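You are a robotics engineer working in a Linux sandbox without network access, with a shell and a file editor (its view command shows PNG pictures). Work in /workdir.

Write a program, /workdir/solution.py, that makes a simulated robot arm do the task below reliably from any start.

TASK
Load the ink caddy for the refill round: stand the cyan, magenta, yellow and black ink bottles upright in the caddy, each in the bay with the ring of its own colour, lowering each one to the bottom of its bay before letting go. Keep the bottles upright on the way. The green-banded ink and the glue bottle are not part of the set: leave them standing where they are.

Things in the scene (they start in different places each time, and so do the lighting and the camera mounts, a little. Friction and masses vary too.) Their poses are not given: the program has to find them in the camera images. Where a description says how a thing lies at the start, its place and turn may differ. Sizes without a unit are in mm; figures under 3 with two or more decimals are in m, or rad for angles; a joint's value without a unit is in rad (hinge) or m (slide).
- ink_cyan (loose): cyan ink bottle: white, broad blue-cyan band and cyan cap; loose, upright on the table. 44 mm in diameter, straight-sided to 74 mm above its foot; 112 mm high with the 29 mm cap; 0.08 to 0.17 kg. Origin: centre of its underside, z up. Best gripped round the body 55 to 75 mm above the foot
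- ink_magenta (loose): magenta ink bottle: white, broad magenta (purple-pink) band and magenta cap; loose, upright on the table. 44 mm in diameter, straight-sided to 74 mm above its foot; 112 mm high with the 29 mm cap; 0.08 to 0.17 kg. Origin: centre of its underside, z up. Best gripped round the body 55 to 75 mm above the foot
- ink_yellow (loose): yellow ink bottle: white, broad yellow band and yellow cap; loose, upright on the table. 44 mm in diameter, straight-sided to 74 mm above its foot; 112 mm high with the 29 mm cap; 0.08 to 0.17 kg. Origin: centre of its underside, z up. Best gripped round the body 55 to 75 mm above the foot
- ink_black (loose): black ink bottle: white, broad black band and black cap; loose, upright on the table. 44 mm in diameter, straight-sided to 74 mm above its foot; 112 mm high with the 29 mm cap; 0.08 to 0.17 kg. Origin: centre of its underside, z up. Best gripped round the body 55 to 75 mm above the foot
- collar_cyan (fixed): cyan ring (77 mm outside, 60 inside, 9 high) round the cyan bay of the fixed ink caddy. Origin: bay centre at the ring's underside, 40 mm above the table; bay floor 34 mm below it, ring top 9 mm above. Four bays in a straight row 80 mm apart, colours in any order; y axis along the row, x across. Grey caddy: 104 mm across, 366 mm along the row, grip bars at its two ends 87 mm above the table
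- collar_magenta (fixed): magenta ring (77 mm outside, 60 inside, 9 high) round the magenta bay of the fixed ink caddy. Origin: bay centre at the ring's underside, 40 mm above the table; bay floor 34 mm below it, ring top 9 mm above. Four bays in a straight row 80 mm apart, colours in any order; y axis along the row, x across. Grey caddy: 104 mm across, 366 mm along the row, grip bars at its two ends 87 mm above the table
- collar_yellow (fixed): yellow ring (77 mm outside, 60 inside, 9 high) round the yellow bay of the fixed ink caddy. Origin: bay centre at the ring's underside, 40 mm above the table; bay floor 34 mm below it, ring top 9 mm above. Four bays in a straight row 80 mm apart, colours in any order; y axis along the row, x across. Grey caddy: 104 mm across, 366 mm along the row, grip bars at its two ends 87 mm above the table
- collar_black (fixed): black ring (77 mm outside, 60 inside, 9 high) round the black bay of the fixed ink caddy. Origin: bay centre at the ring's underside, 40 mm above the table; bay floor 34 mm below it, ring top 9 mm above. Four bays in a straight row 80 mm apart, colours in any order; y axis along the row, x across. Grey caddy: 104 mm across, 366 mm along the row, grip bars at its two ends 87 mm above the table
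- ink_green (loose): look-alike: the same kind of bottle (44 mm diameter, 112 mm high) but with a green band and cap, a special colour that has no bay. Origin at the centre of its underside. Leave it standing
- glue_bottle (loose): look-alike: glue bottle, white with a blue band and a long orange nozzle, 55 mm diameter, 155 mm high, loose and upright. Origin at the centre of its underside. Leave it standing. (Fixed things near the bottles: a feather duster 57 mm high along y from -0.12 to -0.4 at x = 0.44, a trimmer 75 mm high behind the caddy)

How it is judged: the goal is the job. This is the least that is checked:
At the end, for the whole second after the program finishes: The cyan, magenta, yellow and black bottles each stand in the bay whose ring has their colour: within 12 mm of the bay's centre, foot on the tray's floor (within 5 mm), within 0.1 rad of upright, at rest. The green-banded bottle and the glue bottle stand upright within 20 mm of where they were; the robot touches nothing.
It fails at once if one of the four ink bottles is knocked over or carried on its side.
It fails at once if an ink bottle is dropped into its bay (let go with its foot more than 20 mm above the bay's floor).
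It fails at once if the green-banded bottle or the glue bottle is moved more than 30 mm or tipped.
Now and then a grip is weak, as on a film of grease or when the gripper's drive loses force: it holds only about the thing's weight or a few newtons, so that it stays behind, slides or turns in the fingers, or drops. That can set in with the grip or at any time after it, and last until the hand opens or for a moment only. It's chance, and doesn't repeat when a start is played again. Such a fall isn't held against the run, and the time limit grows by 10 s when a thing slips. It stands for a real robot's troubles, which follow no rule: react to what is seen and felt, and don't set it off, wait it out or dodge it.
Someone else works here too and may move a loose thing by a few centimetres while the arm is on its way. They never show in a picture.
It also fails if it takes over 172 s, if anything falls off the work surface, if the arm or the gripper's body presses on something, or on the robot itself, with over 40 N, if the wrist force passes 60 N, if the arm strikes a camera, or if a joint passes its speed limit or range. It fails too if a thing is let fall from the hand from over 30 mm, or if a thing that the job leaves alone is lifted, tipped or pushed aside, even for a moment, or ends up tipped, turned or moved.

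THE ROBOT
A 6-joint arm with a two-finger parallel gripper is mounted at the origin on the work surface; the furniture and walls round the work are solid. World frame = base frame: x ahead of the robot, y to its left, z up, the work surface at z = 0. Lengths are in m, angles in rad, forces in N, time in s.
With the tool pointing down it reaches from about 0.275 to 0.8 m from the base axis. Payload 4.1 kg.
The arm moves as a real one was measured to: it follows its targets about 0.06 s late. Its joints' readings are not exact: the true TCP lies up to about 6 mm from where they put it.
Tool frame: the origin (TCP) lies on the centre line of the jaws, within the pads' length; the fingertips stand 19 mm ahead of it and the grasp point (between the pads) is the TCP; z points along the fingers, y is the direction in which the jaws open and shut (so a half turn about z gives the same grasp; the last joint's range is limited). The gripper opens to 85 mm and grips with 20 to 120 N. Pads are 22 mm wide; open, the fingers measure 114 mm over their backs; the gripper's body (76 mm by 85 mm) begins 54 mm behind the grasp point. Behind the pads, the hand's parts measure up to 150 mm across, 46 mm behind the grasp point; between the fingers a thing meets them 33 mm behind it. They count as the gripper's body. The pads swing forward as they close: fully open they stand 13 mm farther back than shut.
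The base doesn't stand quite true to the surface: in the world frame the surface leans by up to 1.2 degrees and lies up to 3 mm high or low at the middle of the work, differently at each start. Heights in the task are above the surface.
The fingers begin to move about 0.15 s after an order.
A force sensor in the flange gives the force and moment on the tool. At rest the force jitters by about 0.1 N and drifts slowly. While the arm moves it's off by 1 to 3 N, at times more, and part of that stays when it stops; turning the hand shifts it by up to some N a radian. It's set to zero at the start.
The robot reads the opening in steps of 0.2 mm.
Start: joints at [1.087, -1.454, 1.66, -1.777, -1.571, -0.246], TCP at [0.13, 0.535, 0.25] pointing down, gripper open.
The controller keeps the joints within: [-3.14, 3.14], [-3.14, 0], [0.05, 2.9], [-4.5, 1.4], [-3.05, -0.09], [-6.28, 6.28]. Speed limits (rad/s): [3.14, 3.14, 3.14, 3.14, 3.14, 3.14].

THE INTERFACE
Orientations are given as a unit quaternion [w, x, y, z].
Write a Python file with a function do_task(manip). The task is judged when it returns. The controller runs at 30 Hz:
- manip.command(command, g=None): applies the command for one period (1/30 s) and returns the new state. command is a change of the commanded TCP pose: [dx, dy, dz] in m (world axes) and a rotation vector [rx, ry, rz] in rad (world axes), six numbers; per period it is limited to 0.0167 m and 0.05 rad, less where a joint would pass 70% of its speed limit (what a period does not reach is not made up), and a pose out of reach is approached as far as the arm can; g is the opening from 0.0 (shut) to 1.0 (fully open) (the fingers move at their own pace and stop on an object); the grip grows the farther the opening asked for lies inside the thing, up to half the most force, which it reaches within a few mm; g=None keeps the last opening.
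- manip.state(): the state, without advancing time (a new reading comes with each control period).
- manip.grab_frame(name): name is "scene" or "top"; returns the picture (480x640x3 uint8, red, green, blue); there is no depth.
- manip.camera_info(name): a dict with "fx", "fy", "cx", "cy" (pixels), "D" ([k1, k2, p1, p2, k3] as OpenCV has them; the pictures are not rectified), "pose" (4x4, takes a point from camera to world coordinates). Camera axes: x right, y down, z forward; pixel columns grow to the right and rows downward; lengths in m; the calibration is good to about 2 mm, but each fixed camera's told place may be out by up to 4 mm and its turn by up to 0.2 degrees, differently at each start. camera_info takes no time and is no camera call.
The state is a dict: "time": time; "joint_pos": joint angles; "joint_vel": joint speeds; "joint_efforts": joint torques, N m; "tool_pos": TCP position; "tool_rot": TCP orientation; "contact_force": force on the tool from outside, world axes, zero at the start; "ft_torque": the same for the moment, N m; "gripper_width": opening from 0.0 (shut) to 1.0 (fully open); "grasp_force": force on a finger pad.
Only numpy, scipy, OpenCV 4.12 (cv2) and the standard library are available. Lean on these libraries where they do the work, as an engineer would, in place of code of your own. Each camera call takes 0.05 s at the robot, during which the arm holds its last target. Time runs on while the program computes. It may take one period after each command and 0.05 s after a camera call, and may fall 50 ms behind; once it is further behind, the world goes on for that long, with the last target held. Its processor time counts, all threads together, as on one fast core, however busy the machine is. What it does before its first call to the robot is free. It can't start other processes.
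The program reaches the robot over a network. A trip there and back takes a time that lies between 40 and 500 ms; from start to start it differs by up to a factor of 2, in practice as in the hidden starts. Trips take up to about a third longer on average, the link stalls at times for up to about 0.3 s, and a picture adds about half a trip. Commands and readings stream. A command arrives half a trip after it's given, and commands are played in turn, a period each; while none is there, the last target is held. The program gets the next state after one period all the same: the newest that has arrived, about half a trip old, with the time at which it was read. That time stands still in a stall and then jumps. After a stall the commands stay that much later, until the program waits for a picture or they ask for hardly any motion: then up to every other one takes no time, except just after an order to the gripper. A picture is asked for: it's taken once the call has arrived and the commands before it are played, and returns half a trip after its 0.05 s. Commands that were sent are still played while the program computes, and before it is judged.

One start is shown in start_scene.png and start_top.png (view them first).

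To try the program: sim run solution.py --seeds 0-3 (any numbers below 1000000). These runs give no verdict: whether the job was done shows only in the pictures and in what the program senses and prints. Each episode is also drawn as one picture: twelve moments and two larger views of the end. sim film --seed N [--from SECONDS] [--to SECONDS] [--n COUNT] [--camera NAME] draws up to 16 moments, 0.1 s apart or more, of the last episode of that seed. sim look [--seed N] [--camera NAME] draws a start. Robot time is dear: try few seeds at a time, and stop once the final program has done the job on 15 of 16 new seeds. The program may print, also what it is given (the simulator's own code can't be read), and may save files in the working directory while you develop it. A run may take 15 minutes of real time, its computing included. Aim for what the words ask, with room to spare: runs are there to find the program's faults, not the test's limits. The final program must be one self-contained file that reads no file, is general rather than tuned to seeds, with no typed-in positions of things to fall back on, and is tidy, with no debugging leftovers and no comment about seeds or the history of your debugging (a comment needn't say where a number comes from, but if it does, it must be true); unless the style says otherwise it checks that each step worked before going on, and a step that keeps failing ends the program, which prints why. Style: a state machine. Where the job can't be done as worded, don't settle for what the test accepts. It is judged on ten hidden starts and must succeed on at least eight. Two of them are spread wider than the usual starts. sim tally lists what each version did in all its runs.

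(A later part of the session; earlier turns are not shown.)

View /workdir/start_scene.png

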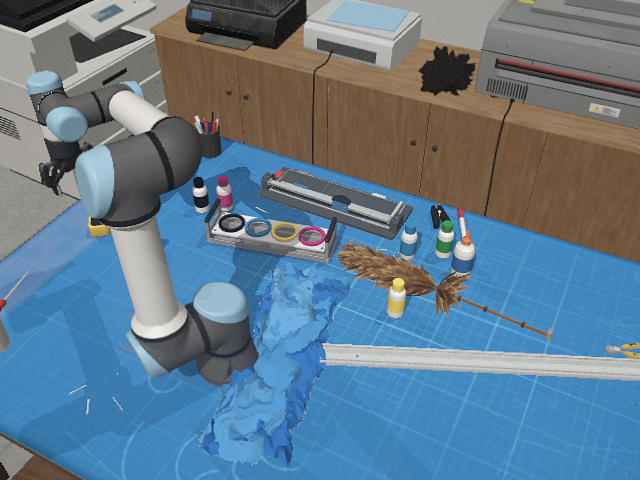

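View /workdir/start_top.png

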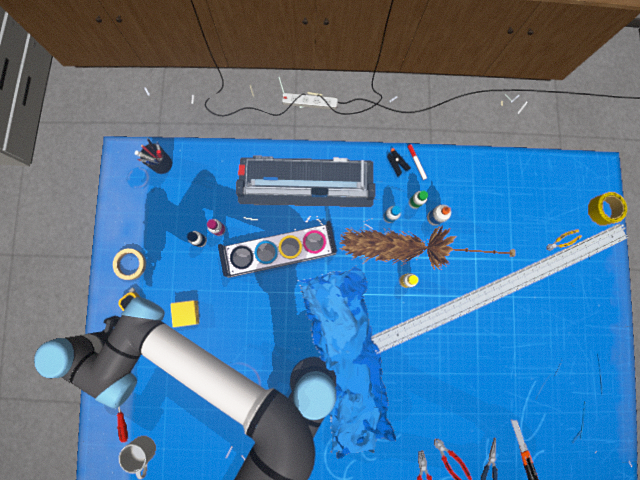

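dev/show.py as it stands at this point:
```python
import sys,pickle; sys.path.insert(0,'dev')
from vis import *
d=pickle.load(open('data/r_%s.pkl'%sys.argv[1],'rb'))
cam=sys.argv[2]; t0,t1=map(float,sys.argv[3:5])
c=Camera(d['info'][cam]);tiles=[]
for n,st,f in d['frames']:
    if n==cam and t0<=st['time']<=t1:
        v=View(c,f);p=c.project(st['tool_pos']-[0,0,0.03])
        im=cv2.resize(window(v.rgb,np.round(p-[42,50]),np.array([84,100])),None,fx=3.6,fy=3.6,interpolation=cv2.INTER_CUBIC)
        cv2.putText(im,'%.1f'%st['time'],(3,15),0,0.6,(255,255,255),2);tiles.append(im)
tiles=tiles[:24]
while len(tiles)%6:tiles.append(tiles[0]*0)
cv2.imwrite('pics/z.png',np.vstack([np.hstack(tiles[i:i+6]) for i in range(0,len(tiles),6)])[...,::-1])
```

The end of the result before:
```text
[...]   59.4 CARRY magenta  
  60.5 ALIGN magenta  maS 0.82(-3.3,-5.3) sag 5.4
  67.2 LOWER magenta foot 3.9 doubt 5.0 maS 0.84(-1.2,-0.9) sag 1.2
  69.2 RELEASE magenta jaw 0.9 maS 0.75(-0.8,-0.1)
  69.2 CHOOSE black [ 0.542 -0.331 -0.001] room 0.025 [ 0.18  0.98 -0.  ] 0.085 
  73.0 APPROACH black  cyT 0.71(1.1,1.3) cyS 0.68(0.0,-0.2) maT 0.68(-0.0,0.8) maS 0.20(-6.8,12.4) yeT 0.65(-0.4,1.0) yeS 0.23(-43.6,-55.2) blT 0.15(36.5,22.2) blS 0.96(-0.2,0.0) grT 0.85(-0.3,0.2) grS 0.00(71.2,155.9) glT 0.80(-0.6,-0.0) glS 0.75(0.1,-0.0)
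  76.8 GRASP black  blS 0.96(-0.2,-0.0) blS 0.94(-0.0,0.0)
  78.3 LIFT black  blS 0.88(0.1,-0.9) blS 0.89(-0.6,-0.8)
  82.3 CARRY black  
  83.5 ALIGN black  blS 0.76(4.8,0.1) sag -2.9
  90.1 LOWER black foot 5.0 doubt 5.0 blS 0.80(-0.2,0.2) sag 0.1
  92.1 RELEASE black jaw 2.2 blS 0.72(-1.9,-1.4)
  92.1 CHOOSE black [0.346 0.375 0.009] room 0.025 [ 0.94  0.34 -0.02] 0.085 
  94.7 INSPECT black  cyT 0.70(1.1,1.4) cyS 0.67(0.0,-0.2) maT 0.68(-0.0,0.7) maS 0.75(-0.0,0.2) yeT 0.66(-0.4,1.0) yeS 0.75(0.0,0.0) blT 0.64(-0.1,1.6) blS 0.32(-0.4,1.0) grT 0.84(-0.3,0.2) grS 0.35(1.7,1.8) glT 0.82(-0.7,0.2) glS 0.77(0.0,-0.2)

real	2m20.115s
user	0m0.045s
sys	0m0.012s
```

View /workdir/pics/film_15_0.png

```bash
cd /workdir; cat > dev/lg.py <<'E'
import pickle,numpy as np,sys
np.set_printoptions(precision=2,suppress=True,linewidth=200)
d=pickle.load(open('data/r_%s.pkl'%sys.argv[1],'rb'));t0,t1=map(float,sys.argv[2:4]);k=int(sys.argv[4])
for c,g,s in d['log'][::k]:
    if t0<=s['time']<=t1: print('%.2f'%s['time'],(s['tool_pos']*1e3).round(1),'cz %.1f g %.2f w %.1f G %.1f'%(c[2]*1e3,g,s['gripper_width']*85,s['grasp_force']),s['contact_force'],s['ft_torque'])
E
python3 dev/lg.py 4428e0 7.3 10.3 3; echo; python3 dev/lg.py 4428e0 16.6 19 4; echo; python3 dev/lg.py 4428e0 39 42 3;  python3 dev/show.py 8bb8ea scene 47 100
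```

View /workdir/pics/z.png

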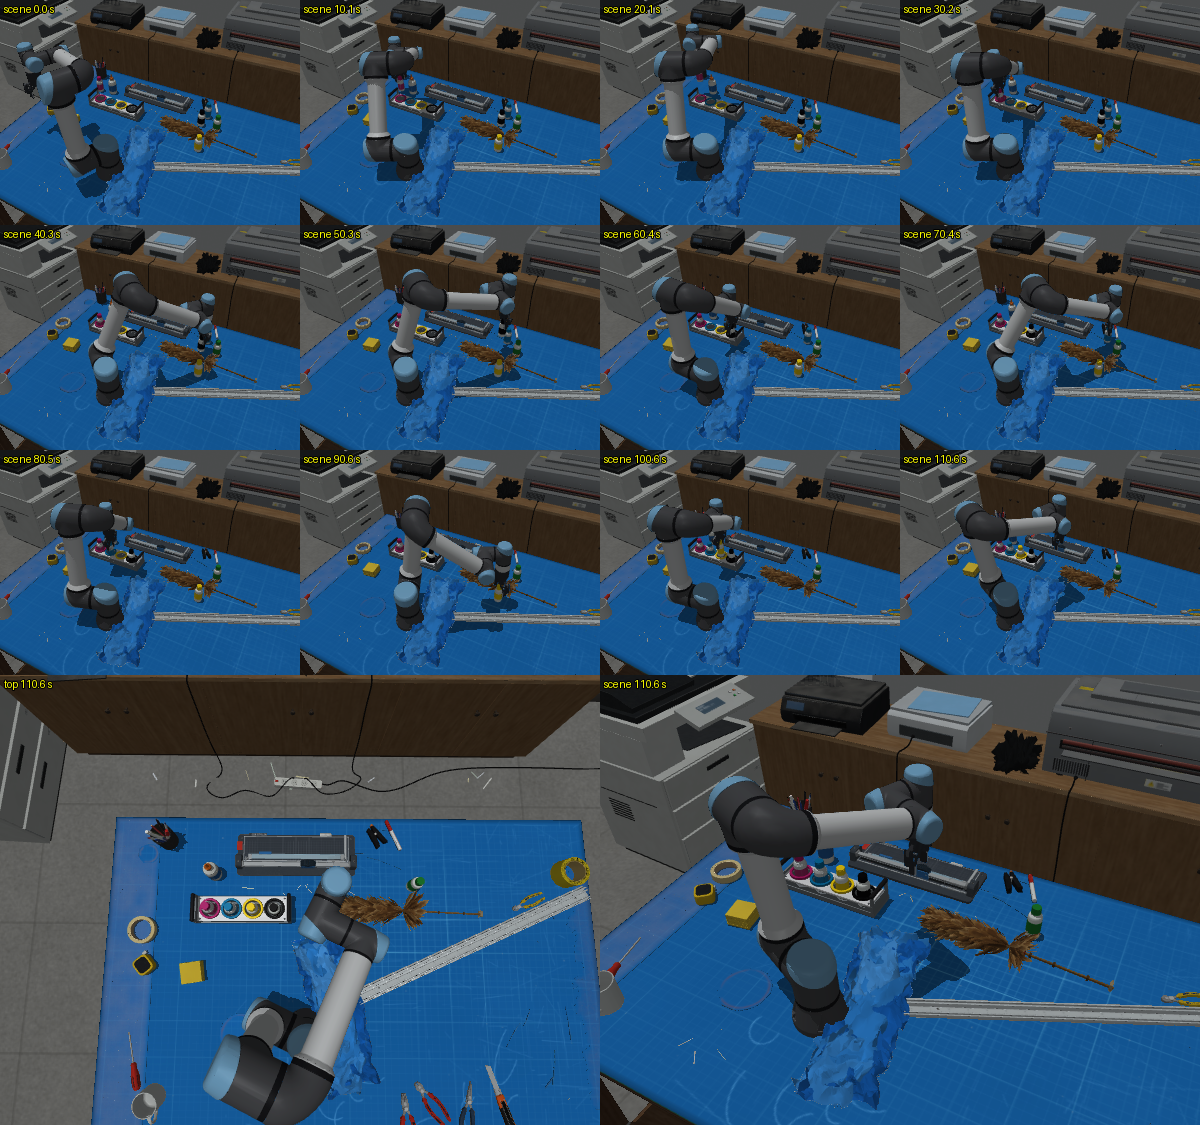

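```text
7.47 [566.6 448.9  90.4] cz 90.4 g 0.00 w 85.0 G 0.0 [ 0.04  0.16 -0.08] [-0.02 -0.01 -0.01]
7.59 [566.6 448.9  90.4] cz 90.4 g 0.00 w 85.0 G 0.0 [-0.01  0.13  0.08] [-0.04 -0.01 -0.  ]
7.68 [566.6 448.9  90.4] cz 90.4 g 0.00 w 85.0 G 0.0 [-0.1   0.08  0.14] [-0.01 -0.   -0.01]
7.79 [566.6 448.9  90.4] cz 90.4 g 0.00 w 83.6 G 0.0 [ 0.08  0.21 -0.22] [-0.01 -0.02 -0.  ]
7.89 [566.6 448.9  90.4] cz 90.4 g 0.00 w 70.6 G 0.0 [0.11 0.1  0.07] [-0.02 -0.   -0.  ]
8.00 [566.5 448.9  90.4] cz 90.4 g 0.00 w 55.2 G 0.3 [-1.    0.4   0.83] [0.03 0.21 0.  ]
8.08 [566.6 448.9  90.5] cz 90.4 g 0.00 w 42.7 G 51.9 [-6.17 -1.36 30.11] [-0.41  1.48  0.02]
8.18 [566.7 449.   90.7] cz 90.4 g 0.00 w 42.3 G 61.3 [-0.08  0.57  2.84] [ 0.05  0.01 -0.02]
8.66 [566.6 448.9  90.5] cz 91.0 g 0.00 w 43.6 G 6.5 [-0.16  0.26  0.49] [ 0.02  0.   -0.  ]
8.77 [566.6 449.   90.5] cz 93.9 g 0.00 w 43.6 G 6.5 [-0.1   0.25  0.61] [ 0.02  0.   -0.01]
8.87 [566.6 448.9  90.5] cz 98.1 g 0.00 w 43.6 G 6.5 [ 0.16  0.19 -0.69] [-0.02 -0.08  0.  ]
8.97 [566.5 448.8  91.9] cz 102.1 g 0.00 w 43.6 G 6.3 [-0.2  -0.59 -0.44] [-0.06 -0.08  0.  ]
9.06 [566.6 448.8  94.4] cz 104.2 g 0.00 w 43.6 G 5.8 [-0.57 -0.19 -1.11] [-0.04 -0.04  0.01]
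9.15 [566.5 448.7  98.1] cz 104.4 g 0.00 w 43.6 G 5.1 [ 0.19  0.17 -0.45] [-0.03  0.01  0.  ]
9.27 [566.6 448.7 102.6] cz 104.4 g 0.00 w 43.5 G 6.2 [ 0.18  0.16 -0.12] [0.   0.02 0.01]
9.71 [566.6 448.7 104.4] cz 104.4 g 0.75 w 43.5 G 6.6 [ 0.1   0.38 -0.08] [0.02 0.   0.01]
9.82 [566.6 448.7 104.4] cz 104.4 g 0.75 w 43.5 G 6.6 [ 0.1   0.16 -0.13] [ 0.01  0.02 -0.01]
9.92 [566.6 448.7 104.4] cz 104.4 g 0.75 w 43.5 G 6.6 [-0.01  0.3   0.02] [ 0.03  0.03 -0.  ]
10.01 [566.6 448.7 104.4] cz 104.4 g 0.75 w 43.5 G 6.6 [0.04 0.22 0.11] [ 0.01  0.03 -0.02]
10.11 [566.6 448.7 104.4] cz 104.4 g 0.75 w 51.8 G 0.0 [ 0.01  0.23 -0.09] [-0.02  0.01  0.  ]
10.22 [566.6 448.7 104.4] cz 104.4 g 1.00 w 63.9 G 0.0 [ 0.18  0.11 -0.25] [-0.03 -0.01 -0.01]

16.60 [573.5 447.2  90.3] cz 90.3 g 0.00 w 85.0 G 0.0 [-0.01  0.08  0.42] [-0.01 -0.01  0.02]
16.73 [573.5 447.2  90.3] cz 90.3 g 0.00 w 85.0 G 0.0 [0.01 0.24 0.12] [-0.01 -0.01  0.01]
16.87 [573.5 447.2  90.3] cz 90.3 g 0.00 w 76.3 G 0.0 [-0.01  0.24  0.15] [-0.02  0.   -0.01]
17.01 [573.5 447.2  90.3] cz 90.3 g 0.00 w 56.3 G 0.4 [-0.45 -0.2   1.21] [-0.04  0.18 -0.01]
17.14 [573.7 447.3  90.7] cz 90.3 g 0.00 w 42.3 G 61.6 [-0.57  1.1   5.64] [ 0.16  0.13 -0.  ]
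17.66 [573.7 447.3  90.7] cz 90.5 g 0.00 w 42.3 G 61.5 [-0.34  0.44  2.84] [ 0.04  0.04 -0.  ]
17.77 [573.7 447.3  90.7] cz 93.8 g 0.00 w 42.3 G 61.5 [-0.12  0.44  2.91] [ 0.04  0.01 -0.  ]
17.93 [573.5 447.2  90.8] cz 99.5 g 0.00 w 42.3 G 61.3 [-0.04  0.28 -1.82] [-0.04 -0.01  0.01]
18.05 [573.4 447.1  93.7] cz 103.7 g 0.00 w 42.3 G 61.3 [ 0.08  0.14 -1.63] [-0.01 -0.04 -0.02]
18.19 [573.5 447.   99.7] cz 104.3 g 0.00 w 42.3 G 61.3 [-0.6  -0.6  -1.93] [-0.03  0.    0.  ]
18.32 [573.6 447.  103.6] cz 104.3 g 0.00 w 42.3 G 61.2 [ 0.14 -0.26 -1.44] [-0.04 -0.01 -0.  ]
18.82 [573.5 447.  104.2] cz 109.0 g 0.00 w 42.3 G 61.2 [ 0.21 -0.38 -1.66] [-0.03 -0.02  0.01]
18.94 [573.5 447.  104.1] cz 128.0 g 0.00 w 42.3 G 61.2 [ 0.2  -0.44 -1.48] [-0.03 -0.02 -0.01]

39.16 [ 542.7 -310.1   79.9] cz 79.9 g 0.00 w 85.0 G 0.0 [-6.07 -1.86  0.09] [-0.08  0.19 -0.  ]
39.27 [ 542.7 -310.1   79.9] cz 79.9 g 0.00 w 85.0 G 0.0 [-6.07 -1.78  0.12] [-0.09  0.2  -0.02]
39.38 [ 542.7 -310.1   79.9] cz 79.9 g 0.00 w 85.0 G 0.0 [-6.15 -1.71  0.32] [-0.06  0.19 -0.  ]
39.48 [ 542.7 -310.1   79.9] cz 79.9 g 0.00 w 79.5 G 0.0 [-6.05 -1.67  0.31] [-0.07  0.2  -0.02]
39.58 [ 542.7 -310.1   79.9] cz 79.9 g 0.00 w 66.0 G 0.0 [-5.83 -1.68 -0.04] [-0.07  0.2  -0.  ]
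39.68 [ 542.7 -310.1   79.9] cz 79.9 g 0.00 w 50.1 G 0.0 [-5.95 -1.73  0.38] [-0.08  0.18 -0.02]
39.78 [ 542.8 -310.2   80.2] cz 79.9 g 0.00 w 42.5 G 61.2 [-5.97 -2.13  3.24] [-0.15  0.12 -0.01]
39.88 [ 542.9 -310.2   80.2] cz 79.9 g 0.00 w 42.5 G 61.2 [-5.59 -2.28  3.23] [-0.18  0.12  0.02]
40.33 [ 542.7 -310.1   79.9] cz 81.2 g 0.00 w 43.6 G 3.4 [-5.52 -2.    0.29] [-0.09  0.09 -0.01]
40.46 [ 542.7 -310.1   79.9] cz 84.7 g 0.00 w 43.6 G 3.4 [-5.67 -1.84  0.59] [-0.07  0.12 -0.  ]
40.55 [ 542.7 -310.    80.1] cz 89.1 g 0.00 w 43.6 G 3.3 [-5.7  -1.76 -0.41] [-0.07  0.15  0.01]
40.65 [ 542.6 -310.    81.9] cz 92.6 g 0.00 w 43.6 G 3.1 [-6.08 -1.98 -0.09] [-0.04  0.17 -0.01]
40.76 [ 542.7 -310.1   86.2] cz 93.9 g 0.00 w 43.6 G 2.7 [-6.13 -1.82 -0.36] [-0.07  0.21 -0.02]
40.86 [ 542.8 -310.3   90.2] cz 93.9 g 0.00 w 43.6 G 2.4 [-6.56 -1.96  0.05] [-0.12  0.24  0.01]
40.96 [ 542.8 -310.3   93. ] cz 93.9 g 0.00 w 43.6 G 3.3 [-6.29 -2.31 -0.09] [-0.12  0.23  0.01]
41.42 [ 542.8 -310.3   94. ] cz 93.9 g 0.75 w 43.6 G 3.4 [-6.11 -2.08  0.29] [-0.14  0.23  0.  ]
41.52 [ 542.8 -310.3   93.9] cz 93.9 g 0.75 w 43.6 G 3.4 [-6.19 -2.05  0.12] [-0.13  0.24 -0.03]
41.62 [ 542.8 -310.3   93.9] cz 93.9 g 0.75 w 43.6 G 3.4 [-6.24 -2.12  0.07] [-0.14  0.24 -0.03]
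41.73 [ 542.8 -310.3   93.9] cz 93.9 g 0.75 w 44.9 G 0.0 [-6.38 -1.86 -0.09] [-0.08  0.21 -0.01]
41.83 [ 542.8 -310.3   93.9] cz 93.9 g 0.75 w 57.9 G 0.0 [-6.18 -1.9  -0.05] [-0.07  0.19  0.  ]
41.92 [ 542.8 -310.3   93.9] cz 94.4 g 1.00 w 63.9 G 0.0 [-6.1  -1.95 -0.05] [-0.09  0.19 -0.01]
```

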